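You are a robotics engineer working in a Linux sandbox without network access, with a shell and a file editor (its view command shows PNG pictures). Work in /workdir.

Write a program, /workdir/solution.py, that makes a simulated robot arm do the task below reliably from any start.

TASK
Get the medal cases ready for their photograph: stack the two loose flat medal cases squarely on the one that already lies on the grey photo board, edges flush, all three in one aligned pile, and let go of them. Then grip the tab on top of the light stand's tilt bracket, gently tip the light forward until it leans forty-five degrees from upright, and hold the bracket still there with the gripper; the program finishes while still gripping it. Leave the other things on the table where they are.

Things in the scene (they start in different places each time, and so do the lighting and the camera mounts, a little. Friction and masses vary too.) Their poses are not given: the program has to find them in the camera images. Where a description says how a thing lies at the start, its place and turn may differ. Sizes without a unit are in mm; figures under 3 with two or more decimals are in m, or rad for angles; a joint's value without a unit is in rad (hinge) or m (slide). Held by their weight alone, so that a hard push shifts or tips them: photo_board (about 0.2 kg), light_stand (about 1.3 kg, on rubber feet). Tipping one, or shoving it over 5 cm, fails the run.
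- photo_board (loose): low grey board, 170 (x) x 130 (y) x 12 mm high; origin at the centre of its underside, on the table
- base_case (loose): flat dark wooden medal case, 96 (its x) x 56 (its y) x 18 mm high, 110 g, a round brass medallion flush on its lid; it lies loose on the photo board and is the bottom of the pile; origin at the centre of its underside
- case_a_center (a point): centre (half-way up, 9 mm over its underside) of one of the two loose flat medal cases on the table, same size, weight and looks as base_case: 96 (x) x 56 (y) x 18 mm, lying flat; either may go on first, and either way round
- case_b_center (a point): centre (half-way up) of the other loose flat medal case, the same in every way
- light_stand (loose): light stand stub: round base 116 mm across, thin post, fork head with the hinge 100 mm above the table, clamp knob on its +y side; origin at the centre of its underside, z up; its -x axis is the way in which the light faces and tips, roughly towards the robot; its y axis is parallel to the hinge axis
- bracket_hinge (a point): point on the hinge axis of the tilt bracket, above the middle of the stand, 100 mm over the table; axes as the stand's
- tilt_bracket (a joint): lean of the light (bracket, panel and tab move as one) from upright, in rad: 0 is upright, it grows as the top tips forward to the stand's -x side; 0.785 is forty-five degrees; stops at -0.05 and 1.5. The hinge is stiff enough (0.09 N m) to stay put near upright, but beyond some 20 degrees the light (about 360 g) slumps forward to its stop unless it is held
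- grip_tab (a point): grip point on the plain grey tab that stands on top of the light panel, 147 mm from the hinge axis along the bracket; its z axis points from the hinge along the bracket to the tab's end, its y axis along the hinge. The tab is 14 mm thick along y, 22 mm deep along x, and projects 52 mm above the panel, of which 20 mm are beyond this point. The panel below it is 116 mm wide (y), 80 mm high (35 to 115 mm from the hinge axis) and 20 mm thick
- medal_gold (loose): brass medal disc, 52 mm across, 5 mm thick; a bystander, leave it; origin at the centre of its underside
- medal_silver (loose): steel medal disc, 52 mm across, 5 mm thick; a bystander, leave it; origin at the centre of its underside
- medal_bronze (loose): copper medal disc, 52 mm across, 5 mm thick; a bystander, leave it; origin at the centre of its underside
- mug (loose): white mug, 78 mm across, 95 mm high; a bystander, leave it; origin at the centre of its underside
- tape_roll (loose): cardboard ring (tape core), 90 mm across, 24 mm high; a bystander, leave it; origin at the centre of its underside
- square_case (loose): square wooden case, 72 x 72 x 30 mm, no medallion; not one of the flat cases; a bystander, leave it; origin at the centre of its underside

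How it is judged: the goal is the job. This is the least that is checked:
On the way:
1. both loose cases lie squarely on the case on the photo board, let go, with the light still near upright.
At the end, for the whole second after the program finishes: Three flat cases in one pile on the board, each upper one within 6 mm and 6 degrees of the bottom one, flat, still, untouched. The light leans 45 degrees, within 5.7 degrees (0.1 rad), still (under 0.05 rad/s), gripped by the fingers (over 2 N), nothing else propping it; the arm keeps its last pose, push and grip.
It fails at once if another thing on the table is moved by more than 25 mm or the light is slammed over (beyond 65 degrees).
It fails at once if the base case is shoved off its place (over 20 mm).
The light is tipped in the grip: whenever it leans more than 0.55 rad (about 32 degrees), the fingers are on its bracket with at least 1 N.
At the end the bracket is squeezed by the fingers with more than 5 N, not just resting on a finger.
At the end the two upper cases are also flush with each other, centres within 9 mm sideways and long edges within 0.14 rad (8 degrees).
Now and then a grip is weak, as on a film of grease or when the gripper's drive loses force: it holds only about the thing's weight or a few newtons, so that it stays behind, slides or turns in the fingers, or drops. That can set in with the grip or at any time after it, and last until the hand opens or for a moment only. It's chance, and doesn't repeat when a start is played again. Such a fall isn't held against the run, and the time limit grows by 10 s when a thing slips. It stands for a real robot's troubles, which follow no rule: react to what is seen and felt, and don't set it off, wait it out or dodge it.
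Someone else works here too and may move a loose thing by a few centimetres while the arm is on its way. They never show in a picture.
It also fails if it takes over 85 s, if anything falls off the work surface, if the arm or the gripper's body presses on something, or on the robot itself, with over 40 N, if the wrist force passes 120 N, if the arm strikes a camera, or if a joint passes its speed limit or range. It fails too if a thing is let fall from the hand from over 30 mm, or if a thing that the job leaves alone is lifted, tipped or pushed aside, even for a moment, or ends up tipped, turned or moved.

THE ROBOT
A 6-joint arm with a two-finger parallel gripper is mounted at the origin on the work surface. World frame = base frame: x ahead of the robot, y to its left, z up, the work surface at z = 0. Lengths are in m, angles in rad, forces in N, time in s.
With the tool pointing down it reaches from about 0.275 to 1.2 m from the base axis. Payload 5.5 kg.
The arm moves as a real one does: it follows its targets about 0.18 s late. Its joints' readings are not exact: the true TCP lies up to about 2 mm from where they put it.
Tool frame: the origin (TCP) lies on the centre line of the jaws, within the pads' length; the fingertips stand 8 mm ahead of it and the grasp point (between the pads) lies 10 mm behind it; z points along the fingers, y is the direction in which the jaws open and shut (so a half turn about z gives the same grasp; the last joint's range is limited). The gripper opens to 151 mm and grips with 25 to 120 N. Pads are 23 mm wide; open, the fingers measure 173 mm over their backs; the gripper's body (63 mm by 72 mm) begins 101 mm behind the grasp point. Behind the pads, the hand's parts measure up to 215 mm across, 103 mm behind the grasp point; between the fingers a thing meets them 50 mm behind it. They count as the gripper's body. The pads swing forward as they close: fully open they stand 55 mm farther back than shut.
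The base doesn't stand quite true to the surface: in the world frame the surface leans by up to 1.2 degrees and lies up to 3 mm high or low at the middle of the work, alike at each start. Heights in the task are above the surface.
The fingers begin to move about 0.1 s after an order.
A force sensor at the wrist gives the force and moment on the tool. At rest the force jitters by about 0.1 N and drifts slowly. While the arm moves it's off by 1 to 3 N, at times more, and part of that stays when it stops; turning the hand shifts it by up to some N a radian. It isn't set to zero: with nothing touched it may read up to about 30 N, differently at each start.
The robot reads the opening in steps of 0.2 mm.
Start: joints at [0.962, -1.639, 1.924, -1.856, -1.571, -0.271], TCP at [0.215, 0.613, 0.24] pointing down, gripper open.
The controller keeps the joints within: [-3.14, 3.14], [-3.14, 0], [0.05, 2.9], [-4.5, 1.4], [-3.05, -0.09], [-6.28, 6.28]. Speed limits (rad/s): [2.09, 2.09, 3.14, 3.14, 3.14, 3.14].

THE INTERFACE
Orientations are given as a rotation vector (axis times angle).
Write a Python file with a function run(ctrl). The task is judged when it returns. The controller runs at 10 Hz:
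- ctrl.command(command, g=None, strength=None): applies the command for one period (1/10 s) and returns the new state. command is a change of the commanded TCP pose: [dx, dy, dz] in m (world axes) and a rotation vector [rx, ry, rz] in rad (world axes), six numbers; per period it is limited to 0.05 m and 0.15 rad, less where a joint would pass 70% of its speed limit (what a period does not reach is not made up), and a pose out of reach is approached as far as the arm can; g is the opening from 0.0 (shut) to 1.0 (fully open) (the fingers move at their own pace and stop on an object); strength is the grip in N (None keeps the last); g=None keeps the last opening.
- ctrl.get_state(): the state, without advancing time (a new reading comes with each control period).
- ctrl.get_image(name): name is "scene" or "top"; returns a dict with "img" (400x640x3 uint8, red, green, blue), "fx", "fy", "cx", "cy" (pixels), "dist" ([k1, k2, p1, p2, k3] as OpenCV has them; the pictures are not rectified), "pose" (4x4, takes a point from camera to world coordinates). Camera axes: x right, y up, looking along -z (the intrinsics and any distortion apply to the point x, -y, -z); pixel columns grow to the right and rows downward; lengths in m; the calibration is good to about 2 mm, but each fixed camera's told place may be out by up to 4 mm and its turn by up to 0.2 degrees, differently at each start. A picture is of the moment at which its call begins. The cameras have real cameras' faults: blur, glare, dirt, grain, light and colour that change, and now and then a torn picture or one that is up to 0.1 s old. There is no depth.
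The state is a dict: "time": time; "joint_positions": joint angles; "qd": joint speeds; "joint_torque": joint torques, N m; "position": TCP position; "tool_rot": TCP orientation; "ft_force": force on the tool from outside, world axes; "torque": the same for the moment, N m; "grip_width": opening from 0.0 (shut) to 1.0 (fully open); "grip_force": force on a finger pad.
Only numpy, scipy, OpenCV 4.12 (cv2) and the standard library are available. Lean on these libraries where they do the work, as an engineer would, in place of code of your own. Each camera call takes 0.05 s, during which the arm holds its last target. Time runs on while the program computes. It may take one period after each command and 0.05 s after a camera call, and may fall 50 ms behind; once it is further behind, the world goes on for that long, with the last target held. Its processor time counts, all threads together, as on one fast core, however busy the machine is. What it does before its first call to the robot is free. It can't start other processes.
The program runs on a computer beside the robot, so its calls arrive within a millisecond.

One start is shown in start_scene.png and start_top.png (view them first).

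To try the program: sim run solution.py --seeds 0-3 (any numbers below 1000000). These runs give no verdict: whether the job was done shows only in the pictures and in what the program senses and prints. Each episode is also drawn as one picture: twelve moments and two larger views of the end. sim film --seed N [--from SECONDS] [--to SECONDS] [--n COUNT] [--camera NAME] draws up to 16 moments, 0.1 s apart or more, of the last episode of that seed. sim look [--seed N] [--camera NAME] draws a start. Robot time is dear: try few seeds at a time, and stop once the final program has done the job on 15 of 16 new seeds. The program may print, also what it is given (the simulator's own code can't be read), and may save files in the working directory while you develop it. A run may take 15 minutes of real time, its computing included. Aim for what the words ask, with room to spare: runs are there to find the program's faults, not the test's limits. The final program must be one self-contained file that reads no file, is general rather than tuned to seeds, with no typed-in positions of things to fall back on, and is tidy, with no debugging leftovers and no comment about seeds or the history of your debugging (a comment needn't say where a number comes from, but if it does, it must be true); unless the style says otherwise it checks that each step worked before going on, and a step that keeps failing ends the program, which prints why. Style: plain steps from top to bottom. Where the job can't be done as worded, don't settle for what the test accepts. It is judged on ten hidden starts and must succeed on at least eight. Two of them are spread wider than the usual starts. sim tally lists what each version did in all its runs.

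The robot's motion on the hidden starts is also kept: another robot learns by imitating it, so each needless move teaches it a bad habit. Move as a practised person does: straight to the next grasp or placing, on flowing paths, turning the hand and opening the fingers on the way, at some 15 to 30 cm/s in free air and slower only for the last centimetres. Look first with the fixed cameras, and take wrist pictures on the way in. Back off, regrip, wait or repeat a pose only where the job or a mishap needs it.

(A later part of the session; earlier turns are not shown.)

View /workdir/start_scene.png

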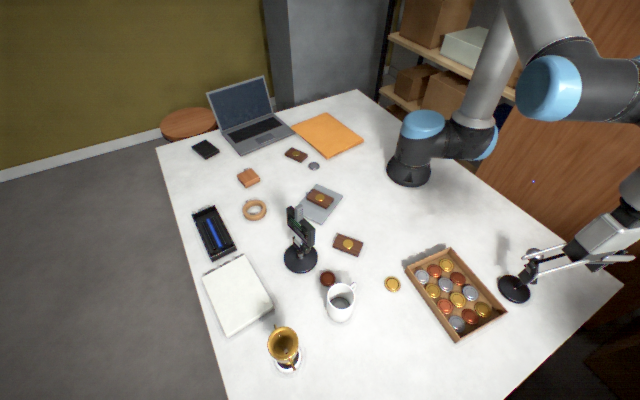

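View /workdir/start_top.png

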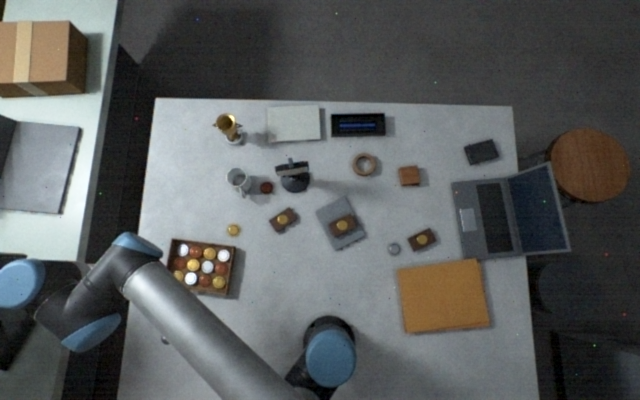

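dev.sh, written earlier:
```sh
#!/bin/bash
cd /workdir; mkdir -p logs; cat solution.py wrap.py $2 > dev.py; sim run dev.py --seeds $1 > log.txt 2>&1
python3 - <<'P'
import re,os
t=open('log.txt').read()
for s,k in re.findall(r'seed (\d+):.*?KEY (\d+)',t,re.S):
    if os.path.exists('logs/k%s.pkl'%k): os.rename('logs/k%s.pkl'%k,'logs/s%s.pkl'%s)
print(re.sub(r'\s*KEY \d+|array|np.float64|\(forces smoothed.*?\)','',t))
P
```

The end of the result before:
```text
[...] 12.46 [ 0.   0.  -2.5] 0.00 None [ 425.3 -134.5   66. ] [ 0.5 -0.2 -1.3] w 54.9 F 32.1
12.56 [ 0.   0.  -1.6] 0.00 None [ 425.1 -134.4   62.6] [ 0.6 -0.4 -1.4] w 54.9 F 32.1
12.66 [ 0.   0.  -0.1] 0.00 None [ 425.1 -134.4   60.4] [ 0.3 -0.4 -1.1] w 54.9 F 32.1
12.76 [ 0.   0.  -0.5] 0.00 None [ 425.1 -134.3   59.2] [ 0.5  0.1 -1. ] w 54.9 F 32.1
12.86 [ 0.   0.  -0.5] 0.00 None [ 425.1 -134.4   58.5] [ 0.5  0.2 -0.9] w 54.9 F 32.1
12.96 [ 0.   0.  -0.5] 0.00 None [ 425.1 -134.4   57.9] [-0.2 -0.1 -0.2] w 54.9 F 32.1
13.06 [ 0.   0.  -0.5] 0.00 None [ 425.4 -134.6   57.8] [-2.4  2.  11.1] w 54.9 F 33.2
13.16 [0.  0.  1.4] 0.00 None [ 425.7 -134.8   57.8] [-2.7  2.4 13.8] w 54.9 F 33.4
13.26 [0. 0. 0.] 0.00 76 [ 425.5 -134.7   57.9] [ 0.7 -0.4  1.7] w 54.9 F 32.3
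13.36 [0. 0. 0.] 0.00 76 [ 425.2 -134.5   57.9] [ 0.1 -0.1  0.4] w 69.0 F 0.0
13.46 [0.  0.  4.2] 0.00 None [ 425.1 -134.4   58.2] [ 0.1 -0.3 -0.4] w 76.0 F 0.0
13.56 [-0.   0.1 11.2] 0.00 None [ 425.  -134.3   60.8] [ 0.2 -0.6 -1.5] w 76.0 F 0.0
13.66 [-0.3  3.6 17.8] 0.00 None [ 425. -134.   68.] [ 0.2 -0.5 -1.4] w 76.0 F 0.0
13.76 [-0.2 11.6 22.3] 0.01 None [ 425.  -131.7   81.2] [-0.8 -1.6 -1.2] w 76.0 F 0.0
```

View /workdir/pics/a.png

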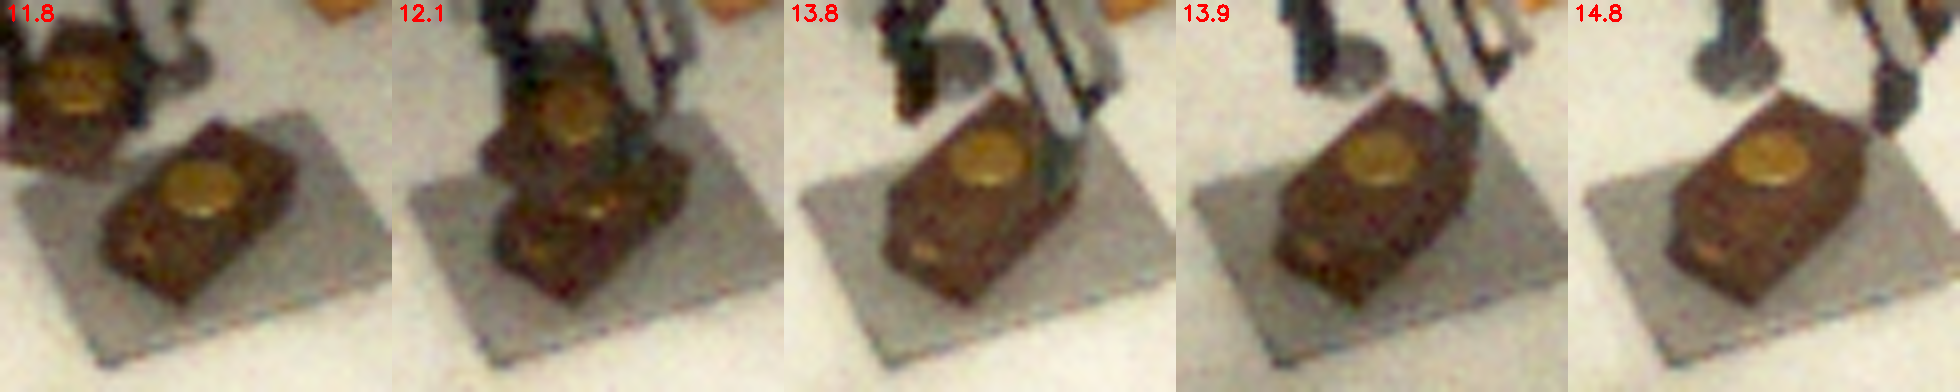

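```bash
cd /workdir; cat > t7.py <<'E'
from solution import *
import pickle,sys
np.set_printoptions(precision=2,suppress=True,linewidth=200)
A=[];b=[]
for s in sys.argv[1:]:
    L=pickle.load(open('logs/s%s.pkl'%s,'rb'));res={}
    C=L['cmd'];ev=[]
    for i in range(1,len(C)):
        a,c=C[i-1][2],C[i][2]
        if (a['grip_force']>1)!=(c['grip_force']>1): ev.append((c['time'],c['position'],Rotation.from_rotvec(c['tool_rot']).as_matrix()))
    if len(ev)!=5 and s!='14': continue
    for t,i,nv,th in L['fits']:
        if nv==2 and len(th)==5: base=th[2][0]
        if nv==1 and len(th[0][0])==6 and t<ev[3][0]+(1.5 if s=='14' else 3):
            p,sh,su=th[0]
            if np.hypot(*(p-base)[:2])<.008 and sh>.6 and su>.7: res.setdefault(round((p[3]-.03)/.018),[]).append((p-base)[:2]*1e3)
    for k in (1,2):
        if k not in res: continue
        (_,p1,R1),(_,p2,R2)=ev[2*k-2:2*k];err=np.median(res[k],0)
        E=lambda p:np.array([[1,0,-p[1],p[0]-.47],[0,1,p[0]-.47,p[1]]])
        x1,x2,y2=R1[:2,0],R2[:2,0],R2[:2,1]
        g=1e3*(p2[:2]-base[:2])*0
        A.append([*(y2@E(p2)),1]);b.append(err@y2)
        A.append([*(x2@E(p2)-x1@E(p1)),0]);b.append(err@x2)
A=np.array(A);b=np.array(b);print(len(b),np.sqrt((b**2).mean()),abs(b).max())
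for cols in ([0,1],[0,1,4],[0,1,2,3],[0,1,2,3,4]):
    x=np.linalg.lstsq(A[:,cols],b)[0];r=b-A[:,cols]@x;print(cols,x,r[::2].std().round(2),r[1::2].std().round(2),abs(r).max().round(2))
E
python3 t7.py 0 1 2 3 12 13 14 15 16 17 18 19
```

```text
48 1.3042805219732039 2.8391284088182314
[0, 1] [-1.02  0.95] 0.55 1.09 2.95
[0, 1, 4] [-0.99  0.86 -0.21] 0.56 1.09 2.88
[0, 1, 2, 3] [-1.04  0.66 -0.27 -3.01] 0.52 0.95 2.15
[0, 1, 2, 3, 4] [-1.02  0.61 -0.27 -2.93 -0.13] 0.53 0.95 2.13
```

```bash
cd /workdir; cat > ed.py <<'E'
s=open('solution.py').read()
def rep(a,b):
    global s
    assert s.count(a)==1,(s.count(a),a)
    s=s.replace(a,b)
def between(a,b,new):
    global s
    i=s.index(a);j=s.index(b,i) if b else len(s)
    s=s[:i]+new+s[j:]
def save(): open('solution.py','w').write(s)
E
python3 - <<'E'
exec(open('ed.py').read())
rep('''PERIOD = 0.1
''','''TCP_OFFSET = np.array([-0.001, 0.001, 0.0])    # from where the joints put the TCP to where the cameras see it
PERIOD = 0.1
''')
rep('return np.array(self.state["position"])','return self.state["position"] + TCP_OFFSET')
rep("GRIP = 30.0","GRIP = 25.0")
rep('''        self.rumour = None      # a new pose, seen only once so far
''','''        self.rumour = None      # a new pose, seen only once so far
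        self.seen_from = np.inf     # how far off the hand was at the last sighting
''')
between("    @staticmethod\n    def find_cases","    def share_in_view",'''    @staticmethod
    def find_cases(views, slack, heights):
        """Cases picked out by the top camera, then given height and yaw by both; the likeliest first."""
        case, usual, eye = Thing(case_shape, np.zeros(6), slack), 0.024, views[0].eye
        guesses = [[x, y, yaw, usual, 0, 0] for x, y in work_area_cells(0.28) for yaw in CASE_YAWS]
        candidates = []
        for match in search(views[:1], case, guesses, usual, 0.141, count=5):
            on_ray = [(*(eye[:2] + (match.pose[:2] - eye[:2]) * (eye[2] - h) / (eye[2] - usual)), h) for h in heights]
            guesses = [[x, y, yaw, h, 0, 0] for x, y, h in on_ray for yaw in CASE_YAWS]
            candidates += search(views, case, guesses, usual, 0.003)
        return best_fits(views, candidates)

''')
rep("self.find_cases(views, UPRIGHT_CASE)","self.find_cases(views, UPRIGHT_CASE, (CASE[2], BOARD_HEIGHT + CASE[2]))")
rep("self.find_cases(views, FALLEN_CASE)","self.find_cases(views, FALLEN_CASE, np.arange(CASE[2], 0.07, 0.012))")
between("    def glance(","    def in_doubt",'''    def glance(self, subject, cases=None):
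        """Follow the stand and the cases in one picture. The cameras take turns, if both are of use."""
        cases = cases or self.loose + self.pile[-1:]
        if not self.in_doubt():
            other = CAMERAS[self.camera == CAMERAS[0]]
            wanted = [case for case in cases if case is subject or case.sightings < 3]
            if not wanted or any(self.share_in_view(other, CUBE_GRID @ c.solids()[0]) > 0.3 for c in wanted):
                self.camera = other
        view = self.look_past_arm(self.camera)
        follow(view, self.stand, STAND_VARIANTS, 0)
        view.hide(self.tall_solids())
        for case in sorted(cases, key=lambda c: -c.pose[3]):
            if follow(view, case, CASE_VARIANTS, case.pose[3]):
                case.seen_from = np.linalg.norm(case_frame(case.pose)[0] - self.robot.pos)
            view.hide(case.solids()[:1])

''')
between("def follow(","# --------------------------------------------------------------- the robot",'''def follow(view, thing, variants, height):
    """Bring a thing's pose up to date; a jump is believed once two pictures in a row agree on it.

    Returns whether the thing was seen at its pose.
    """
    rumour, thing.rumour = thing.rumour, None
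    seen = thing.at(thing.pose if rumour is None else rumour)
    fit([view], [seen])
    if seen.shown < 0.3:
        return False
    if seen.support < 0.65:
        matches = best_fits([view], search([view], thing, thing.pose + variants, height, 0.066))
        if not matches or matches[0].shown < 0.3 or matches[0].support < max(0.65, seen.support + 0.1):
            return False
        seen = matches[0]

    def agrees(pose):
        return np.linalg.norm(seen.pose[:2] - pose[:2]) < 0.004 and np.all(abs(seen.pose - pose)[2:] < 0.08)

    if rumour is not None and agrees(rumour):
        thing.pose, thing.sightings = (seen.pose + rumour) / 2, 2
    elif agrees(thing.pose):
        thing.sightings += 1
        thing.pose = thing.pose + (seen.pose - thing.pose) / thing.sightings
    else:
        thing.rumour = seen.pose
    return thing.rumour is None


''')
rep('''    middle = (a[2] + b[2]) / 2
''','''    middle, hop = (a[2] + b[2]) / 2, min(0.04, np.linalg.norm((b - a)[:2]) / 2)
''')
rep("a[2] + 0.04 * low","a[2] + hop * low");rep("b[2] + 0.04,","b[2] + hop,")
between("def speed_limits","def travel",'''def speed_limits(path, along, angles):
    """The fastest speed at each point of a path, for its bends and the hand's turn."""
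    heading = np.gradient(path, along, axis=0)
    bend = np.linalg.norm(np.gradient(heading, along, axis=0), axis=1)
    limits = np.min([np.full(len(path), SPEED), np.maximum(np.sqrt(1.2 / (bend + 1e-6)), 0.08),
                     TURN_RATE / (np.gradient(angles, along) + 1e-6)], axis=0)
    for i in reversed(range(len(path) - 1)):
        limits[i] = min(limits[i], np.sqrt(limits[i + 1] ** 2 + 2 * ACCELERATION * (along[i + 1] - along[i])))
    return limits


''')
rep("lead_in=0.03, creep=0.0):","lead_in=0.03, crawl=lambda: 0):")
rep("the last creep metres at a crawl","the last crawl() metres slowly enough to stop at a touch")
rep("share * np.linalg.norm(twist), creep)","share * np.linalg.norm(twist))")
rep('''            speed = min(speed + ACCELERATION * PERIOD / 5, np.interp(done, along, limits), 5 * max(halt - done, 0))
''','''            speed = min(speed + ACCELERATION * PERIOD / 5, np.interp(done, along, limits),
                        CRAWL_SPEED + 4 * max(along[-1] - crawl() - done, 0), 5 * max(halt - done, 0))
''')
rep("SPEED, ACCELERATION, TURN_RATE = 0.30, 0.7, 1.3","SPEED, CRAWL_SPEED, ACCELERATION, TURN_RATE = 0.30, 0.012, 0.7, 1.3")
rep('''        if give_up():
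''','''        if done > 0.05 and period > 6 and np.linalg.norm(robot.jolt) > 25:
            robot.command(robot.pos)
            raise Failure("the hand ran into something")
        if give_up():
''')
rep("        table.glance(case)\n","        table.glance(case, [case])\n")
between("def pick_up(","def touch_down",'''def pick_up(robot, table, case, width, angle):
    """Go to the case and grip it. Returns whether it is in the fingers."""
    def goal():
        return case_grip(case.pose, width, angle)

    def crawl():
        return GRIP_DEPTH if np.any(case.pose[4:]) or case.seen_from > 0.16 else 0

    outcome = travel(robot, table, goal, table.pile_is_askew, case, width + JAW_ROOM, crawl=crawl)
    if outcome == "gave up":
        return False
    if outcome == "arrived" or robot.pos[2] < goal()[0][2] + 0.006:
        robot.close()
        if abs(robot.opening - width) < 0.004:
            return True
        robot.open(width + JAW_ROOM)
    print("missed the case")
    find_again(robot, table, case)
    return False


''')
save()
w=open('wrap.py').read()
w=w.replace("p = thing.pose.copy(); _follow(view, thing, *a)","p = thing.pose.copy(); o = _follow(view, thing, *a)").replace("round(ST['last'].support, 2))\ndef travel","round(ST['last'].support, 2))\n    return o\ndef travel")
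w=w.replace("'open', round(robot.opening * 1e3))","'open', round(robot.opening * 1e3), 'seen', round(a[2].seen_from, 2) if len(a) > 2 else '')")
open('wrap.py','w').write(w)
E
cat > t8.py <<'E'
from solution import *
import pickle,time,glob
np.set_printoptions(precision=3,suppress=True,linewidth=200)
class C:
    def __init__(s,d): s.d=d;s.i=0
    def get_state(s): return s.d['state']
    def get_image(s,n): s.i+=1;return s.d[n][s.i%3]
DD=[(f,pickle.load(open(f,'rb'))) for f in sorted(glob.glob('data/s*'))]
for f in sorted(glob.glob('logs/s*')):
    L=pickle.load(open(f,'rb'));DD.append((f,dict(state=L['img'][0][1],top=[i[2] for i in L['img'][:3]],scene=[i[2] for i in L['img'][3:6]])))
for f,d in DD:
    t=Table(Robot(C(d)));t0=time.process_time();ok=t.survey()
    print(f,ok,t.pile[0].pose[:2],round(t.pile[0].pose[2]%np.pi,2),t.stand.pose,t.mug.pose,np.array([x.support for x in [t.mug,t.stand]+t.pile+t.loose]).round(2),round(time.process_time()-t0,2))
E
OMP_NUM_THREADS=1 python3 t8.py
```

```text
data/s00.pkl True [ 0.457 -0.076] 0.2 [ 0.58   0.155 -0.206  0.022] [0.58 0.42] [0.56 0.9  0.93 0.82 0.98] 1.95
data/s01.pkl True [ 0.536 -0.073] 0.91 [0.54  0.118 0.031 0.052] [0.476 0.508] [0.6  0.97 0.71 0.99 0.99] 1.92
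data/s02.pkl True [ 0.402 -0.237] 2.71 [0.548 0.01  0.166 0.099] [0.451 0.54 ] [0.5  0.9  0.66 0.89 0.96] 1.96
data/s03.pkl True [ 0.525 -0.184] 2.9 [0.655 0.174 0.184 0.192] [0.445 0.383] [0.57 0.99 0.86 0.81 0.87] 2.02
data/s04.pkl True [ 0.481 -0.039] 0.14 [ 0.672 -0.033  0.398  0.186] [0.459 0.474] [0.77 0.93 0.8  0.87 0.82] 2.07
data/s05.pkl True [0.466 0.002] 2.69 [ 0.636 -0.017 -0.231  0.056] [0.505 0.418] [0.62 0.92 0.84 0.92 0.88] 1.99
data/s06.pkl True [ 0.499 -0.147] 0.72 [ 0.614  0.112 -0.144  0.028] [0.469 0.511] [0.83 0.93 0.73 0.91 0.89] 2.02
data/s07.pkl True [ 0.481 -0.089] 2.95 [ 0.599  0.059 -0.528  0.03 ] [0.505 0.51 ] [0.75 0.87 0.75 0.9  0.82] 2.04
data/s08.pkl True [ 0.415 -0.112] 0.33 [0.679 0.118 0.314 0.031] [0.527 0.356] [0.49 0.93 0.83 0.9  0.93] 1.95
data/s09.pkl True [ 0.424 -0.04 ] 0.19 [ 0.662  0.011 -0.276  0.155] [0.501 0.477] [0.32 0.93 0.81 0.92 0.92] 1.89
data/s10.pkl True [ 0.431 -0.055] 2.93 [ 0.664  0.045 -0.388  0.163] [0.444 0.464] [0.66 0.94 0.82 0.96 0.96] 1.71
data/s11.pkl True [ 0.424 -0.174] 2.66 [0.627 0.042 0.47  0.036] [0.495 0.321] [0.5  0.91 0.83 0.81 0.91] 1.87
data/s12.pkl True [ 0.465 -0.083] 3.05 [0.643 0.108 0.497 0.18 ] [0.588 0.342] [0.53 0.93 0.87 0.95 0.92] 2.16
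data/s13.pkl True [ 0.43  -0.016] 2.94 [0.611 0.218 0.27  0.154] [0.561 0.396] [0.7  0.89 0.83 0.85 0.92] 2.18
data/s14.pkl True [ 0.425 -0.135] 0.41 [0.651 0.174 0.44  0.175] [0.614 0.402] [0.58 0.95 0.8  0.91 0.95] 2.3
data/s15.pkl True [ 0.46  -0.048] 1.16 [0.561 0.18  0.038 0.179] [0.449 0.475] [0.66 0.85 0.82 0.95 0.92] 1.91
data/s16.pkl True [ 0.463 -0.021] 1.75 [0.64  0.119 0.205 0.061] [0.509 0.442] [0.61 0.91 0.76 0.99 0.94] 1.88
data/s17.pkl True [ 0.502 -0.19 ] 1.96 [ 0.555 -0.039 -0.702  0.088] [0.572 0.344] [0.68 0.87 0.62 0.99 0.86] 2.06
data/s18.pkl True [ 0.503 -0.063] 3.13 [0.653 0.136 0.051 0.127] [0.563 0.407] [0.54 0.88 0.76 0.99 0.93] 1.77
data/s19.pkl True [0.496 0.06 ] 2.95 [0.627 0.197 0.216 0.018] [0.528 0.41 ] [0.57 0.89 0.81 0.81 0.99] 1.67
logs/s0.pkl True [ 0.457 -0.076] 0.2 [ 0.58   0.155 -0.206  0.022] [0.58 0.42] [0.55 0.9  0.92 0.83 0.98] 1.97
logs/s1.pkl True [ 0.536 -0.073] 0.91 [0.54  0.118 0.03  0.052] [0.476 0.508] [0.6  0.97 0.74 0.99 0.98] 2.12
logs/s12.pkl True [ 0.466 -0.083] 3.05 [0.643 0.108 0.498 0.178] [0.588 0.342] [0.53 0.93 0.89 0.93 0.91] 1.79
logs/s13.pkl True [ 0.43  -0.016] 2.94 [0.611 0.219 0.268 0.153] [0.561 0.396] [0.7  0.88 0.84 0.82 0.92] 1.54
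logs/s14.pkl True [ 0.425 -0.135] 0.41 [0.651 0.174 0.44  0.175] [0.614 0.402] [0.59 0.95 0.8  0.91 0.96] 1.83
logs/s15.pkl True [ 0.46  -0.048] 1.16 [0.561 0.18  0.037 0.178] [0.448 0.475] [0.62 0.85 0.83 0.95 0.92] 1.99
logs/s16.pkl True [ 0.463 -0.021] 1.75 [0.64  0.119 0.204 0.062] [0.509 0.442] [0.6  0.9  0.74 0.99 0.94] 1.75
logs/s17.pkl True [ 0.503 -0.19 ] 1.96 [ 0.555 -0.039 -0.701  0.088] [0.572 0.344] [0.68 0.87 0.59 0.99 0.86] 2.15
logs/s18.pkl True [ 0.503 -0.063] 3.13 [0.653 0.136 0.051 0.128] [0.563 0.407] [0.56 0.87 0.76 0.99 0.93] 2.06
logs/s19.pkl True [0.496 0.06 ] 2.95 [0.627 0.197 0.216 0.018] [0.528 0.41 ] [0.57 0.9  0.81 0.82 0.99] 2.21
logs/s2.pkl True [ 0.402 -0.237] 2.7 [0.548 0.01  0.165 0.098] [0.45 0.54] [0.5  0.9  0.66 0.89 0.96] 1.64
logs/s3.pkl True [ 0.525 -0.184] 2.89 [0.655 0.174 0.185 0.192] [0.445 0.383] [0.59 0.99 0.88 0.81 0.88] 1.31
```

```bash
cd /workdir; cat > hook_t.py <<'E'
H = dict(n=0, grips=0, was=False, weak=0)
def hook(s, g):
    if 't' not in ST: return g
    t, r = ST['t'], ST['r']
    if r.held is not None and len(t.pile) == WHICH and H['n'] == 0 and np.linalg.norm(r.pos[:2] - t.pile[0].pose[:2]) < DIST:
        H['n'] = 1; print('INJECT drop', now(), r.pos); return 0.42
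    if H['n'] == 1: H['n'] = 2; return 0.42
    if H['n'] == 2: H['n'] = 3; return 0.0
    return g
ST['hook'] = hook
_cmd = Proxy.command
def cmd(s, d, g=None, strength=None):
    o = _cmd(s, d, g, strength)
    if WEAK and 't' in ST:
        if H['weak'] == 0 and ST['t'].stand.pose[3] > WEAK: H['weak'] = 1; print('INJECT weak', now())
        if H['weak'] == 1:
            if g: H['weak'] = 2
            else: o = dict(o, grip_force=3.0)
    return o
Proxy.command = cmd
E
for c in "4 1 0.2 0.6" "5 2 0.11 0" "6 1 0.06 0" "7 2 0.025 0"; do set -- $c; (echo "WHICH,DIST,WEAK=$2,$3,$4"; cat hook_t.py) > hook.py; ./dev.sh $1 hook.py; done
```

```text
seed 4: ran (31.57 s, 1.77 s of it while the program computed)
  peaks : {'wrist_N': 13.74, 'joint_speed': 0.43}
  printed:
    stand [ 0.672  -0.0326  0.3985  0.1858] mug [0.4594 0.4744] cases [([ 0.4807, -0.0395,  0.1389]), ([ 0.4852, -0.3235,  0.6555]), ([0.5374, 0.2584, 2.7005])]
    0.0 4.25 arrived pile err [0. 0. 0.] 19 open 76 seen 0.03
    INJECT drop 5.65 [0.5155 0.1389 0.0789]
    4.55 6.45 gave up pile err [0. 0. 0.] 22 open 0 seen 0.19
    the case slipped from the fingers
    6.95 9.0 gave up pile err [0. 0. 0.] 22 open 76 seen 
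    9.0 12.52 arrived pile err [0. 0. 0.] 27 open 76 seen 0.03
    12.82 14.47 arrived pile err [0. 0. 0.] 28 open 55 seen 0.05
       touch True 0.6 F 13.7
    15.17 18.42 arrived pile err [ 0.  -0.3 -2. ] 4 open 76 seen 0.05
    18.72 20.92 arrived pile err [ 0.  -0.1 -1.8] 7 open 55 seen 0.16
       touch True 0.9 F 11.8
    21.52 24.07 arrived pile err [-0.8  0.3  0.2] 4 open 54 seen inf
    INJECT weak 25.67
    the grip on the tab is weak
    done: the cases are stacked and the light is held at 45 degrees
    end 30.27 [ 0.6723 -0.0327  0.3877  0.7822] 0.74 1.0 grip 25.0 13.2
seed 4 drawn, picture: /workdir/pics/film_41_4.png
1 run

seed 5: ran (28.42 s, 2.02 s of it while the program computed)
  peaks : {'wrist_N': 11.37, 'joint_speed': 0.4}
  printed:
    stand [ 0.636  -0.0166 -0.231   0.0569] mug [0.5053 0.4181] cases [([0.4657, 0.0021, 2.6871]), ([0.3754, 0.2552, 2.1046]), ([ 0.4872, -0.2192,  2.994 ])]
    0.0 4.08 arrived pile err [0. 0. 0.] 18 open 76 seen 0.03
    4.38 6.58 arrived pile err [0. 0. 0.] 22 open 55 seen 0.08
       touch True 0.5 F 11.6
    7.28 9.38 arrived pile err [-0.6  0.4 -0.9] 3 open 76 seen 0.03
    INJECT drop 10.78 [ 0.4755 -0.0886  0.0933]
    9.68 11.57 gave up pile err [-0.5  0.6 -0.9] 6 open 0 seen 0.05
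    the case slipped from the fingers
    12.07 14.22 gave up pile err [-0.5  0.6 -0.9] 6 open 76 seen 
    14.22 18.73 arrived pile err [ 0.1  1.4 -0.2] 13 open 76 seen 0.06
    19.02 20.77 arrived pile err [ 0.1  1.6 -0.4] 16 open 55 seen 0.05
       touch True 0.5 F 11.5
    21.48 23.82 arrived pile err [-0.1 -0.1  1. ] 4 open 54 seen inf
    done: the cases are stacked and the light is held at 45 degrees
    end 27.12 [ 0.6358 -0.0164 -0.2385  0.775 ] 0.62 0.97 grip 24.8 13.2
seed 5 drawn, picture: /workdir/pics/film_42_5.png
1 run

seed 6: stopped at 7.58 s: the force at the wrist passed 120 N (7.58 s, 1.63 s of it while the program computed)
  peaks : {'wrist_N': 121.44, 'joint_speed': 0.48}
  printed:
    stand [ 0.6144  0.1117 -0.1428  0.0277] mug [0.4692 0.511 ] cases [([ 0.4981, -0.1473,  0.7147]), ([ 0.4717,  0.0635, -0.0398]), ([ 0.5851, -0.3749,  2.0541])]
    0.0 5.43 arrived pile err [0. 0. 0.] 17 open 76 seen 0.05
    INJECT drop 6.98 [ 0.4929 -0.0988  0.0841]
    end 7.53 [ 0.5851 -0.3745  2.0487  0.018   0.      0.    ] 1.0 0.83 grip 53.4 34.8
seed 6 drawn, picture: /workdir/pics/film_43_6.png
1 run

seed 7: ran (19.36 s, 1.06 s of it while the program computed)
  peaks : {'wrist_N': 43.82, 'joint_speed': 0.29}
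  printed:
    stand [ 0.5993  0.0588 -0.5272  0.0308] mug [0.5054 0.5095] cases [([ 0.4813, -0.0892,  2.9478]), ([ 0.485 , -0.317 ,  2.1056]), ([0.4427, 0.1483, 0.5707])]
    0.0 4.51 arrived pile err [0. 0. 0.] 19 open 76 seen 0.05
    4.81 6.91 arrived pile err [0. 0. 0.] 21 open 55 seen 0.2
       touch True 0.4 F 10.6
    7.61 9.61 arrived pile err [ 0.3 -0.4  0.3] 3 open 76 seen 0.09
    INJECT drop 11.36 [ 0.482  -0.107   0.0923]
    9.91 11.91 touched pile err [ 0.4 -0.8  0.7] 7 open 55 seen 0.05
    12.11 14.66 arrived pile err [-1.4  0.6 -0.6] 4 open 54 seen inf
    done: the cases are stacked and the light is held at 45 degrees
    end 18.06 [ 0.5989  0.0589 -0.5271  0.7762] 0.75 0.99 grip 24.7 13.2
seed 7 drawn, picture: /workdir/pics/film_44_7.png
1 run
```

```bash
cd /workdir; python3 tr.py 6 6.6 8; python3 tr.py 7 11.1 12.3; python3 tr.py 4 5.4 12.6 | cut -c1-62
```

View /workdir/pics/film_42_5.png

```text
6.63 [  3.7 -29.5   3.9] 0.11 None [482.9 -12.8  77. ] [ 0.3 -1.9 -1.4] w 55.1 F 26.4
6.73 [  3.7 -29.7   1.7] 0.11 None [485.8 -35.9  81. ] [ 1.4  0.1 -0.6] w 55.1 F 26.4
6.83 [  3.7 -29.2  -1.4] 0.11 None [489.4 -62.9  83.7] [ 1.9 -0.9  0.5] w 55.1 F 26.4
6.98 [  2.9 -22.5  -5.9] 0.08 None [493.9 -99.8  84.1] [ 1.2 -1.5  0.2] w 55.1 F 26.4
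7.08 [  1.4 -11.4 -10.3] 0.04 63 [ 496.2 -119.4   80.9] [ 0.3 -1.9  0.4] w 55.1 F 26.4
7.18 [  0.2  -1.6 -10.2] 0.01 63 [ 498.1 -134.9   74. ] [ 1.8 -2.5  0.5] w 63.3 F 0.0
7.33 [ 0.  -0.  -6.9] 0.00 0.0 [ 498.8 -145.    62.1] [ 0.8 -1.3  0.6] w 63.3 F 0.0
7.43 [ 0.  -0.  -4.5] 0.00 None [ 499.1 -147.    55.9] [ 1.2 -0.7  0.3] w 49.2 F 0.0
7.53 [ 0.  -0.  -2.7] 0.00 None [ 502.4 -149.6   54.2] [-14.3  10.9 109.9] w 34.8 F 53.4
11.16 [-0.4 25.5 -2.4] 0.09 None [ 483.8 -147.4   97.5] [-1.  -2.3 -1.7] w 55.1 F 26.4
11.26 [-0.3 16.  -7.7] 0.06 None [ 483.5 -126.3   96.9] [-1.  -2.1  0.4] w 55.1 F 26.4
11.36 [ -0.1   4.2 -10.7] 0.02 None [ 483.  -108.    92.3] [-0.7 -0.1 -0.6] w 55.1 F 26.4
11.51 [ 0.   0.  -7.8] 0.00 63 [482.3 -93.9  81.7] [-0.8 -1.  -1.7] w 55.1 F 26.4
11.61 [ 0.   0.  -5.1] 0.00 63 [482.3 -91.   75.3] [-0.3 -2.3  0.1] w 63.3 F 0.0
11.71 [ 0.   0.  -3.4] 0.00 0.0 [482.2 -90.   69.4] [-0.8 -1.8 -0.2] w 63.3 F 0.0
11.81 [ 0.   0.  -2.2] 0.00 None [482.9 -90.1  65.8] [-6.9  2.4 35.5] w 55.1 F 21.3
11.91 [0.  0.  6.6] 0.00 None [484.2 -90.7  64.5] [-11.4   4.5  46.3] w 55.1 F 24.3
12.01 [0. 0. 0.] 0.00 76 [483.6 -90.3  65.1] [ 0.8 -2.7  4. ] w 54.6 F 25.4
12.11 [0. 0. 0.] 0.00 76 [482.3 -89.6  65.3] [-0.4 -1.9 -0.2] w 69.0 F 0.0
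12.21 [0.  0.  4.2] 0.00 None [482.1 -89.5  66.1] [-0.2 -2.1 -0.4] w 76.0 F 0.0
5.45 [ -5.5 -29.1   4.5] 0.06 None [525.8 187.5  70.7] [ 2.2 -
5.55 [ -5.6 -29.3   3.3] 0.06 None [521.4 164.6  75.1] [ 2.9  
5.65 [ -5.6 -29.4   2.3] 0.06 None [516.5 137.9  78.9] [ 3.2  
5.80 [ -5.6 -29.5   1.2] 0.06 63 [509.4 100.9  82.6] [ 3.4 -0.
5.90 [ -5.6 -29.5  -0.2] 0.06 63 [504.9  77.   84. ] [ 2.5 -0.
6.00 [ -5.6 -29.3  -2.3] 0.06 0.0 [499.9  49.9  84.4] [ 2.9 -1
6.15 [ -4.5 -23.9  -5.4] 0.05 None [492.7  13.2  82.7] [ 3.3 -
6.25 [ -2.7 -14.3  -3.2] 0.03 None [488.8  -7.1  79.8] [ 2.5 -
6.35 [-1.1 -6.  -1.3] 0.01 None [485.2 -24.2  76.3] [ 1.8 -1.8
6.45 [0. 0. 0.] 0.00 None [482.9 -35.2  74. ] [ 2.9 -1.4 -1.2]
6.55 [0. 0. 0.] 0.00 76 [481.8 -40.2  72.9] [ 3.3 -0.8 -0.4] w
6.65 [0. 0. 0.] 0.00 76 [481.4 -42.   72.6] [ 3.2 -0.6 -0.1] w
6.75 [0. 0. 0.] 0.00 76 [481.2 -42.7  72.4] [ 3.3 -0.3 -0.4] w
6.85 [0. 0. 0.] 0.00 76 [481.2 -42.9  72.4] [ 3.3 -0.2 -0.2] w
6.95 [0. 0. 0.] 0.00 76 [481.1 -43.   72.3] [ 3.5 -0.3 -0.1] w
7.20 [0.  0.  4.2] 0.00 None [481.1 -43.   72.6] [ 3.4 -0.4 -0
7.30 [-0.1  0.2 11.2] 0.00 None [481.  -43.   75.1] [ 4.  -0.3
7.40 [-2.3  5.8 16.9] 0.00 None [480.7 -42.4  82.3] [ 3.3 -0.9
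7.50 [-6.4 15.8 18.4] 0.00 None [479.5 -38.8  94.9] [ 3.2 -1.8
7.60 [-9.3 22.9 16.7] 0.00 None [475.8 -28.7 110.9] [ 4.  -1.3
7.70 [-10.   24.7  13.7] 0.00 None [469.3 -11.4 127.6] [ 4.6 -
7.80 [-10.4  25.6  11.8] 0.00 None [460.7  10.5 142.8] [ 4.4 -
7.90 [-10.6  26.1  10.5] 0.00 None [451.   34.7 156. ] [4.1 0.
8.00 [-10.7  26.4   9.5] 0.00 None [440.8  60.1 167.5] [ 2.7  
8.10 [-10.8  26.6   8.8] 0.00 None [430.4  86.1 178. ] [ 2.9 -
8.20 [-10.8  26.7   8.2] 0.00 None [419.7 112.5 187.3] [ 3.4 -
8.30 [-10.9  26.9   7.7] 0.00 None [408.9 139.1 196. ] [3.5 0.
8.40 [-10.9  27.    7.3] 0.00 None [398.  165.8 204.1] [ 1.9 -
8.50 [-11.   27.1   6.9] 0.00 None [387.2 192.6 211.8] [ 1.4 -
8.60 [-11.   27.1   6.6] 0.00 None [376.3 219.5 219. ] [ 2.5 -
8.70 [-11.   27.2   6.3] 0.00 None [365.3 246.5 226. ] [ 3.3 -
8.80 [-6.6 16.3  3.8] 0.00 None [354.6 272.8 232.4] [3.8 1.  0
8.90 [-2.8  6.8  1.6] 0.00 None [345.8 293.7 237.3] [ 3.   2.1
9.00 [0. 0. 0.] 0.00 None [340.  306.8 240.4] [ 2.9  1.  -0.5]
10.27 [ 2.3 -3.2 -1.4] 0.00 76 [336.  315.8 242.3] [ 2.7  0.  
10.37 [ 6.1 -8.6 -3.8] 0.01 76 [337.4 313.9 241.5] [ 2.5  0.5 
10.47 [  9.8 -14.   -6.2] 0.01 76 [341.5 308.2 239.1] [2.4 0.4
10.57 [ 13.6 -19.3  -8.8] 0.02 76 [349.  297.9 234.4] [ 2.7  0
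10.72 [ 16.  -22.8 -10.9] 0.02 76 [363.4 277.6 225.1] [ 2.4 -0
10.82 [ 16.  -22.7 -11.5] 0.02 76 [375.3 261.2 217.3] [ 2.4  0
10.92 [ 15.8 -22.4 -12.2] 0.02 76 [389.7 241.1 207.3] [ 2.7  0
11.07 [ 15.5 -22.1 -13.1] 0.02 76 [409.5 212.7 192.3] [2.5 1.1
11.17 [ 15.2 -21.5 -14.3] 0.02 76 [422.3 194.8 182.2] [ 2.5 -0
11.27 [ 14.6 -20.8 -16. ] 0.02 76 [436.5 174.9 169.6] [ 3.1 -0
11.42 [ 13.7 -19.5 -18.1] 0.02 76 [455.1 147.9 150.2] [ 2.3 -0
11.52 [ 12.3 -17.4 -21.1] 0.02 76 [466.8 131.7 136.4] [ 3.1  0
11.62 [  9.6 -13.6 -24.5] 0.01 76 [478.8 114.8 118.3] [ 2.3 -0
11.77 [  5.1  -7.2 -24.9] 0.01 76 [492.1  95.1  89.7] [ 3.4 -1
11.87 [  1.1  -1.5 -17.6] 0.00 76 [497.8  87.   70.7] [ 2.9 -1
11.97 [  0.   -0.  -11.7] 0.00 76 [500.7  82.4  51.9] [ 3.3 -1
12.12 [-0.  -0.  -7.7] 0.00 76 [501.9  80.1  32.4] [ 3.  -0.7 
12.22 [-0.  -0.  -5.1] 0.00 76 [502.2  79.6  24.4] [ 2.8 -0.4 
12.32 [-0.  -0.  -3.3] 0.00 76 [502.2  79.5  18. ] [ 2.5 -0.3 
12.42 [-0.  -0.  -2.2] 0.00 76 [502.2  79.4  13.4] [ 2.6 -0.7 
12.52 [-0.  -0.  -1.3] 0.00 76 [502.2  79.4  10.2] [ 2.9 -0.7
```

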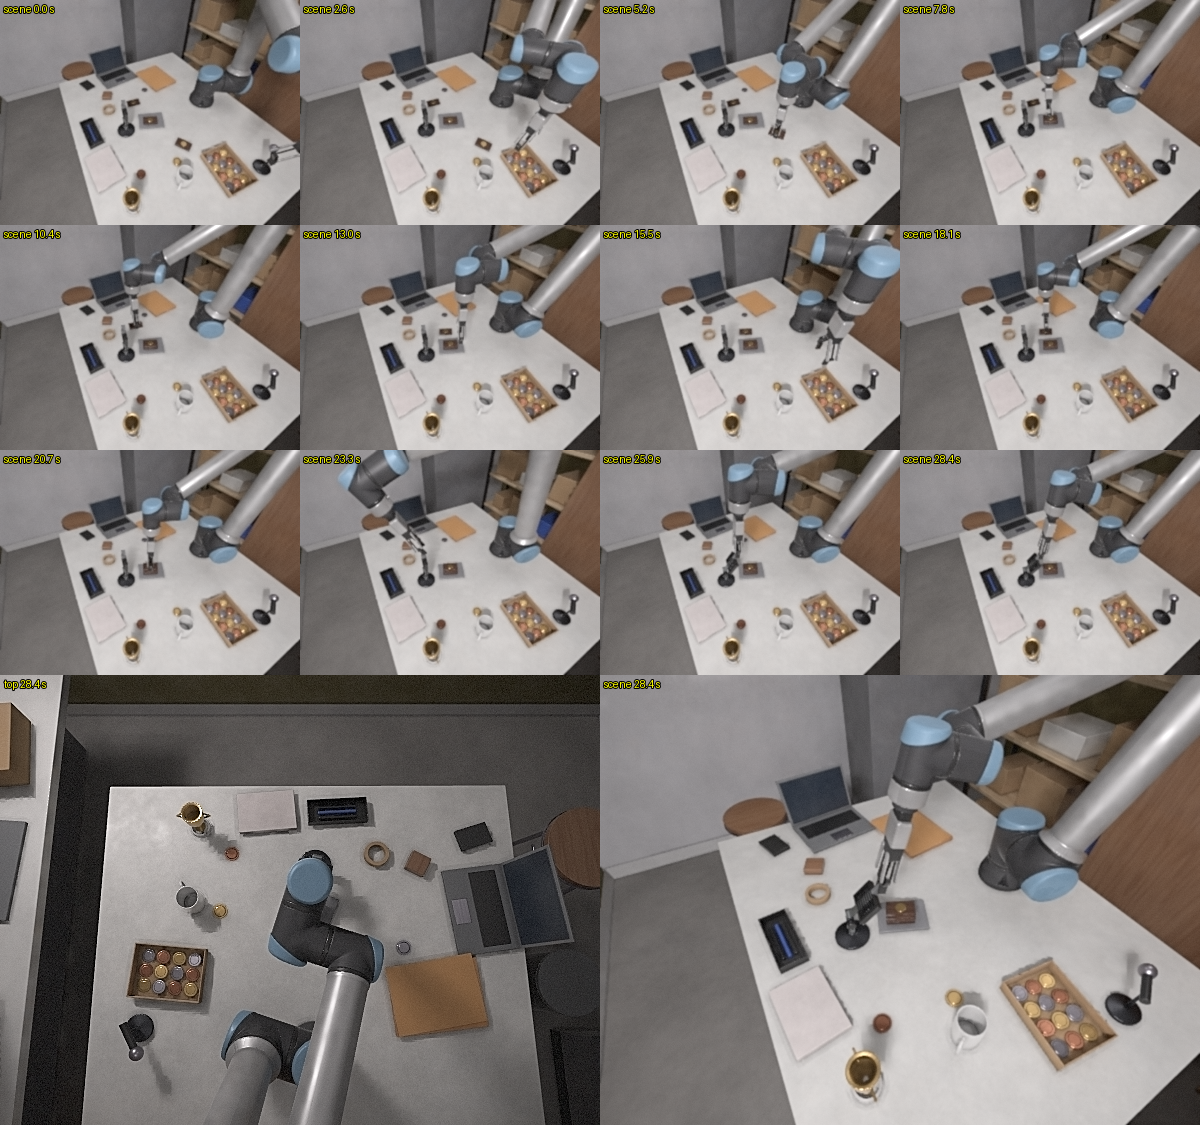

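```bash
cd /workdir; python3 - <<'E'
exec(open('ed.py').read())
between("    def brake(","    def ease_off",'''    def brake(self):
        """Come to a smooth stop, but break off a descent at once."""
        step = self.step
        floor = self.pos[2] + 0.01 if step[2] < 0 else -np.inf
        for share in (0.6, 0.25, 0.0):
            pos = self.goal_pos + step[:3] * share
            self.command(np.r_[pos[:2], max(pos[2], floor)], turned(self.goal_rot, step[3:] * share))

''')
rep('''    outcome = travel(robot, table, goal, dropped, table.pile[-1], lead_in=0.02)
''','''    for _ in range(3):
        outcome = travel(robot, table, goal, lambda: robot.state["grip_force"] < 0.2 or dropped(), table.pile[-1],
                         lead_in=0.02, crawl=lambda: 0 if robot.grips_firmly else GRIP_DEPTH)
        if outcome != "gave up" or dropped():
            break
''')
rep('raise Failure("the pile is not under the held case")','raise Failure("the held case would not come to rest on the pile")')
rep('''def stand_base_shape''','''def board_shape(pose):
    board = box([0.170, 0.130, BOARD_HEIGHT]) @ (LEVEL @ turn("z", pose[2])).T
    return [(board + above_table(pose[0], pose[1], 0), DARK)]


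def stand_base_shape''')
rep('''        cases.sort(key=lambda case: -case.pose[3])
''','''        cases.sort(key=lambda case: -self.signs_of_board(top, case))
''')
rep('''        scene.hidden[:] = 0
        fit(views, [foot, self.stand] + cases, cameras_too=True)
''','''        fit(views, [foot, self.stand] + cases, cameras_too=True)
        scene.hidden[:] = 0
        fit(views, [self.stand])
''')
rep('''    def share_in_view(''','''    @staticmethod
    def signs_of_board(top, case):
        """Evidence that a case lies on the board: its height, and a board's outline around it."""
        board = Thing(board_shape, np.zeros(3), [0.01, 0.01, 0.2])
        boards = best_fits([top], search([top], board, [[*case.pose[:2], yaw] for yaw in CASE_YAWS], 0, 0.048))
        return sum(board.support for board in boards) + 0.3 * (case.pose[3] - CASE[2]) / BOARD_HEIGHT

    def share_in_view(''')
rep('''    def in_doubt(self):''','''    def measure_lean(self):
        """The light's lean as the cameras show it, or the expected one if they can't make it out."""
        views = [self.look_past_arm(name) for name in CAMERAS]
        seen = best_fits(views, [self.stand.at(self.stand.pose + [0, 0, 0, d]) for d in (0, -0.1, 0.1)])[0]
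        return (seen if seen.support > 0.6 else self.stand).pose[3]

    def in_doubt(self):''')
between("def swing_light","def run(",'''def swing_light(robot, table, lean, unloaded, give_up):
    """Swing the gripped tab about the hinge to a lean, yielding to forces that would shift the stand."""
    pose = table.stand.pose
    angle = nearest_half_turn(robot, tab_grip(pose, 0)[1])
    give, rate = robot.goal_pos - tab_grip(pose, angle)[0], 0.0
    while abs(lean - pose[3]) > 1e-6 and not give_up():
        rate = min(rate + 0.1, TIP_RATE, 3.5 * abs(lean - pose[3]) + 0.03)
        pose[3] += np.clip(lean - pose[3], -rate * PERIOD, rate * PERIOD)
        axes = bracket_frame(pose)[1]
        load = (robot.forces[-1] - unloaded) @ axes * [0, 1, 1]
        give += axes @ limited(np.sign(load) * np.maximum(abs(load) - 2.5, 0) * 0.00004, 0.001)
        pos, rot = tab_grip(pose, angle)
        robot.command(pos + give, rot)


def tip_light(robot, table):
    """Grip the tab and tip the light until the cameras show it at its goal.

    Returns False, with the light standing and the fingers open, if the tab has to be gripped afresh.
    """
    robot.command()
    unloaded = robot.forces[-1]
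    robot.close()
    if abs(robot.opening - TAB_THICKNESS) > 0.005:
        print("missed the tab")
        robot.open(TAB_THICKNESS + 2 * JAW_ROOM)
        return False
    for _ in range(6):
        swing_light(robot, table, GOAL_LEAN, unloaded, give_up=lambda: not robot.grips_firmly)
        if robot.grips_firmly:
            for _ in range(4):
                robot.command()
            table.stand.pose[3] = table.measure_lean()
            robot.command()
            if robot.grips_firmly and abs(table.stand.pose[3] - GOAL_LEAN) < 0.05:
                return True
        if not robot.grips_firmly:
            print("the grip on the tab is weak")
            upright = min(table.stand.pose[3], SAFE_LEAN)
            swing_light(robot, table, upright, unloaded, give_up=lambda: robot.grips_firmly)
        if not robot.grips_firmly:
            robot.command()
            robot.open(TAB_THICKNESS + 2 * JAW_ROOM)
            table.stand.pose[3] = table.measure_lean()
            return False
    raise Failure("the light does not follow the hand to its goal")


''')
rep('''    return travel(robot, table, lambda: tab_grip(table.stand.pose, angle), table.pile_is_askew,
                  table.stand, TAB_THICKNESS + 2 * JAW_ROOM, lead_in=0.04) == "arrived"
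''','''    if np.linalg.norm(tab_grip(table.stand.pose, angle)[0] - robot.pos) < 0.005:
        return True
    return travel(robot, table, lambda: tab_grip(table.stand.pose, angle), table.pile_is_askew,
                  table.stand, TAB_THICKNESS + 2 * JAW_ROOM, lead_in=0.04) == "arrived"
''')
rep("SAFE_LEAN = 0.2 ","SAFE_LEAN = 0.15")
rep("CLEARANCE = 0.035\n","TIP_RATE = 0.45\nCLEARANCE = 0.035\n")
rep("FLUSH_TURN = 0.004, 0.07","FLUSH_TURN = 0.004, 0.08")
save()
t=open('t8.py').read()
t=t.replace("np.array([x.support for x in [t.mug,t.stand]+t.pile+t.loose]).round(2)","np.array([t.signs_of_board(t.views['top'],x.at(np.r_[x.pose[:3],.018,0,0])) for x in t.pile+t.loose]).round(2)")
open('t8.py','w').write(t)
E
OMP_NUM_THREADS=1 python3 t8.py | head -20
for c in "6 1 0.06 0.7" "8 2 0.09 0" "9 1 0.085 0"; do set -- $c; (echo "WHICH,DIST,WEAK=$2,$3,$4"; cat hook_t.py) > hook.py; ./dev.sh $1 hook.py; done
```

```text
data/s00.pkl True [ 0.457 -0.075] 0.19 [ 0.58   0.155 -0.207  0.022] [0.58 0.42] [0.59 0.27 0.35] 2.16
data/s01.pkl True [ 0.536 -0.073] 0.91 [0.54  0.118 0.03  0.051] [0.476 0.508] [0.89 0.31 0.33] 1.36
data/s02.pkl True [ 0.402 -0.238] 2.71 [0.548 0.01  0.167 0.099] [0.451 0.54 ] [0.73 0.21 0.26] 2.15
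data/s03.pkl True [ 0.525 -0.184] 2.9 [0.655 0.174 0.185 0.191] [0.445 0.383] [0.45 0.37 0.25] 2.3
data/s04.pkl True [ 0.481 -0.039] 0.14 [ 0.672 -0.033  0.397  0.186] [0.459 0.474] [0.62 0.21 0.17] 1.94
data/s05.pkl True [0.466 0.002] 2.69 [ 0.636 -0.017 -0.229  0.056] [0.505 0.418] [0.5  0.27 0.32] 1.68
data/s06.pkl True [ 0.498 -0.147] 0.72 [ 0.614  0.112 -0.145  0.028] [0.469 0.511] [0.67 0.28 0.29] 1.41
data/s07.pkl True [ 0.481 -0.089] 2.95 [ 0.599  0.059 -0.529  0.03 ] [0.505 0.51 ] [0.41 0.33 0.3 ] 1.79
data/s08.pkl True [ 0.415 -0.112] 0.33 [0.679 0.118 0.312 0.03 ] [0.527 0.356] [0.3  0.32 0.23] 1.43
data/s09.pkl True [ 0.424 -0.04 ] 0.19 [ 0.662  0.011 -0.274  0.154] [0.501 0.477] [0.44 0.41 0.28] 1.44
data/s10.pkl True [ 0.431 -0.055] 2.93 [ 0.664  0.045 -0.385  0.163] [0.444 0.464] [0.61 0.36 0.3 ] 1.46
data/s11.pkl True [ 0.425 -0.174] 2.66 [0.627 0.042 0.469 0.036] [0.495 0.321] [0.42 0.36 0.29] 1.44
data/s12.pkl True [ 0.466 -0.083] 3.05 [0.642 0.108 0.495 0.178] [0.588 0.342] [0.41 0.52 0.33] 1.49
data/s13.pkl True [ 0.43  -0.016] 2.94 [0.611 0.218 0.268 0.152] [0.561 0.396] [0.56 0.31 0.27] 1.5
data/s14.pkl True [ 0.425 -0.135] 0.41 [0.651 0.174 0.439 0.174] [0.614 0.402] [0.52 0.34 0.3 ] 2.26
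data/s15.pkl True [ 0.46  -0.048] 1.16 [0.561 0.18  0.038 0.179] [0.449 0.475] [0.63 0.26 0.17] 2.17
data/s16.pkl True [ 0.463 -0.021] 1.75 [0.64  0.119 0.204 0.061] [0.509 0.442] [0.61 0.46 0.38] 2.42
data/s17.pkl True [ 0.503 -0.19 ] 1.96 [ 0.555 -0.039 -0.7    0.089] [0.572 0.344] [0.52 0.33 0.27] 2.17
data/s18.pkl True [ 0.503 -0.064] 3.13 [0.653 0.136 0.05  0.127] [0.563 0.407] [0.88 0.28 0.36] 1.76
data/s19.pkl True [0.496 0.06 ] 2.95 [0.627 0.197 0.215 0.018] [0.528 0.41 ] [0.61 0.32 0.29] 1.83
seed 6: ran (32.68 s, 2.03 s of it while the program computed)
  peaks : {'wrist_N': 20.4, 'joint_speed': 0.48}
  printed:
    stand [ 0.6144  0.1118 -0.1437  0.0277] mug [0.4692 0.511 ] cases [([ 0.4982, -0.1472,  0.7212]), ([ 0.4718,  0.0635, -0.0391]), ([ 0.5852, -0.3747,  2.0581])]
    0.0 4.76 arrived pile err [0. 0. 0.] 17 open 76 seen 0.05
    INJECT drop 6.31 [ 0.493  -0.0987  0.0841]
    5.06 6.81 gave up pile err [0. 0. 0.] 19 open 33 seen 0.1
    the case slipped from the fingers
    7.21 9.03 gave up pile err [0. 0. 0.] 19 open 76 seen 
    9.03 13.73 arrived pile err [0. 0. 0.] 19 open 76 seen 0.01
    14.03 15.18 touched pile err [0. 0. 0.] 19 open 56 seen 0.1
    15.38 17.63 arrived pile err [ 0.  -0.3 -3.2] 4 open 76 seen 0.02
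       19.03 top RUMOUR [ 0.4982 -0.1476  0.6719  0.048 ] [-0.0007  0.0005 -0.0877  0.    ] 1.0 0.74
       19.43 scene RUMOUR [ 0.497  -0.1469  0.5467  0.048 ] [ 0.001  -0.0004  0.1362  0.    ] 0.93 0.77
    17.93 20.38 arrived pile err [-0.3 -0.1 -2.6] 2 open 55 seen 0.05
       touch True 0.8 F 9.0
    20.98 23.78 arrived pile err [ 0.  -0.1 -1.5] 3 open 54 seen inf
    INJECT weak 25.98
    the grip on the tab is weak
    done: the cases are stacked and the light is held at 45 degrees
    end 31.38 [ 0.6139  0.1115 -0.1437  0.7814] 0.77 0.95 grip 24.8 13.2
seed 6 drawn, picture: /workdir/pics/film_45_6.png
1 run

seed 8: ran (27.5 s, 1.3 s of it while the program computed)
  peaks : {'wrist_N': 13.42, 'joint_speed': 0.46}; upsets: ['case_a was moved 16 mm at 8.0 s']
  printed:
    stand [0.6789 0.1177 0.3121 0.0302] mug [0.5265 0.356 ] cases [([ 0.4153, -0.1123,  0.3267]), ([0.467 , 0.093 , 0.3682]), ([ 0.5027, -0.2985,  1.2724])]
    0.0 4.47 arrived pile err [0. 0. 0.] 20 open 76 seen 0.03
    4.77 6.77 arrived pile err [0. 0. 0.] 23 open 55 seen 0.04
       touch True 0.4 F 10.4
       8.22 scene RUMOUR [ 0.4154 -0.1126  0.3302  0.048 ] [ 0.0018 -0.0025 -0.0841  0.    ] 1.0 0.78
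       8.22 scene RUMOUR [ 0.5026 -0.2986  1.2705  0.018 ] [ 0.0093  0.0125 -0.0056  0.    ] 1.0 0.95
       8.37 scene MOVED [ 0.5026 -0.2986  1.2705  0.018 ] [ 0.0093  0.0126 -0.0036  0.    ] 0.95 0.95
    7.47 9.62 arrived pile err [ 1.1 -1.2 -3.5] 2 open 76 seen 0.03
    INJECT drop 11.02 [ 0.4499 -0.1732  0.0962]
    9.92 11.57 gave up pile err [ 1.1 -1.1 -3.5] 4 open 33 seen 0.15
    the case slipped from the fingers
       11.97 scene RUMOUR [ 0.5119 -0.2859  1.2645  0.018 ] [-0.0557  0.0556 -0.8913  0.    ] 1.0 1.0
       11.97 scene MOVED [ 0.5119 -0.2859  1.2645  0.018 ] [-0.0556  0.0556 -0.8899  0.    ] 1.0 1.0
    11.97 13.62 gave up pile err [ 1.1 -1.1 -3.5] 4 open 76 seen 
    13.62 17.25 arrived pile err [ 1.4 -2.  -3.4] 9 open 76 seen 0.04
    17.55 19.2 arrived pile err [ 1.3 -2.1 -3.3] 12 open 55 seen 0.04
       touch True 0.6 F 13.8
    19.9 22.8 arrived pile err [ 0.8  0.1 -1.1] 4 open 54 seen inf
    done: the cases are stacked and the light is held at 45 degrees
    end 26.2 [0.6794 0.1172 0.3067 0.7859] 0.72 0.96 grip 24.9 13.2
seed 8 drawn, picture: /workdir/pics/film_46_8.png
1 run

seed 9: ran (27.7 s, 1.75 s of it while the program computed)
  peaks : {'wrist_N': 19.37, 'joint_speed': 0.43}; upsets: ['case_a was moved 22 mm at 15.8 s']
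  printed:
    stand [ 0.6619  0.0112 -0.2741  0.1538] mug [0.4996 0.4749] cases [([ 0.4236, -0.0399,  0.1911]), ([ 0.5116, -0.2296,  0.9222]), ([0.4843, 0.0842, 0.2083])]
    0.0 4.56 arrived pile err [0. 0. 0.] 19 open 76 seen 0.04
    INJECT drop 5.76 [0.4514 0.0149 0.0817]
    4.86 6.26 gave up pile err [0. 0. 0.] 19 open 33 seen 0.2
    the case slipped from the fingers
    6.66 8.76 gave up pile err [0. 0. 0.] 19 open 76 seen 
    8.76 13.75 arrived pile err [0. 0. 0.] 21 open 76 seen 0.01
    14.05 15.1 touched pile err [0. 0. 0.] 21 open 56 seen 0.19
       16.05 scene RUMOUR [ 0.5116 -0.2296  0.9208  0.018 ] [-0.0188 -0.0105  0.003   0.    ] 0.97 0.83
       16.2 scene MOVED [ 0.5116 -0.2296  0.9208  0.018 ] [-0.0189 -0.0105  0.002   0.    ] 0.74 0.84
    15.3 17.45 arrived pile err [-0.4 -1.1  2.3] 4 open 76 seen 0.03
       19.2 scene RUMOUR [ 0.4231 -0.041   0.2419  0.048 ] [ 0.0001  0.     -0.0989  0.    ] 0.31 1.0
    17.75 19.9 arrived pile err [-0.3 -1.1  2.9] 7 open 55 seen 0.09
       touch True 0.7 F 13.8
    20.6 23.3 arrived pile err [-0.7 -0.  -1. ] 6 open 54 seen inf
    done: the cases are stacked and the light is held at 45 degrees
    end 26.4 [ 0.6611  0.0108 -0.2693  0.7838] 0.67 0.96 grip 25.8 13.2
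seed 9 drawn, picture: /workdir/pics/film_47_9.png
1 run
```

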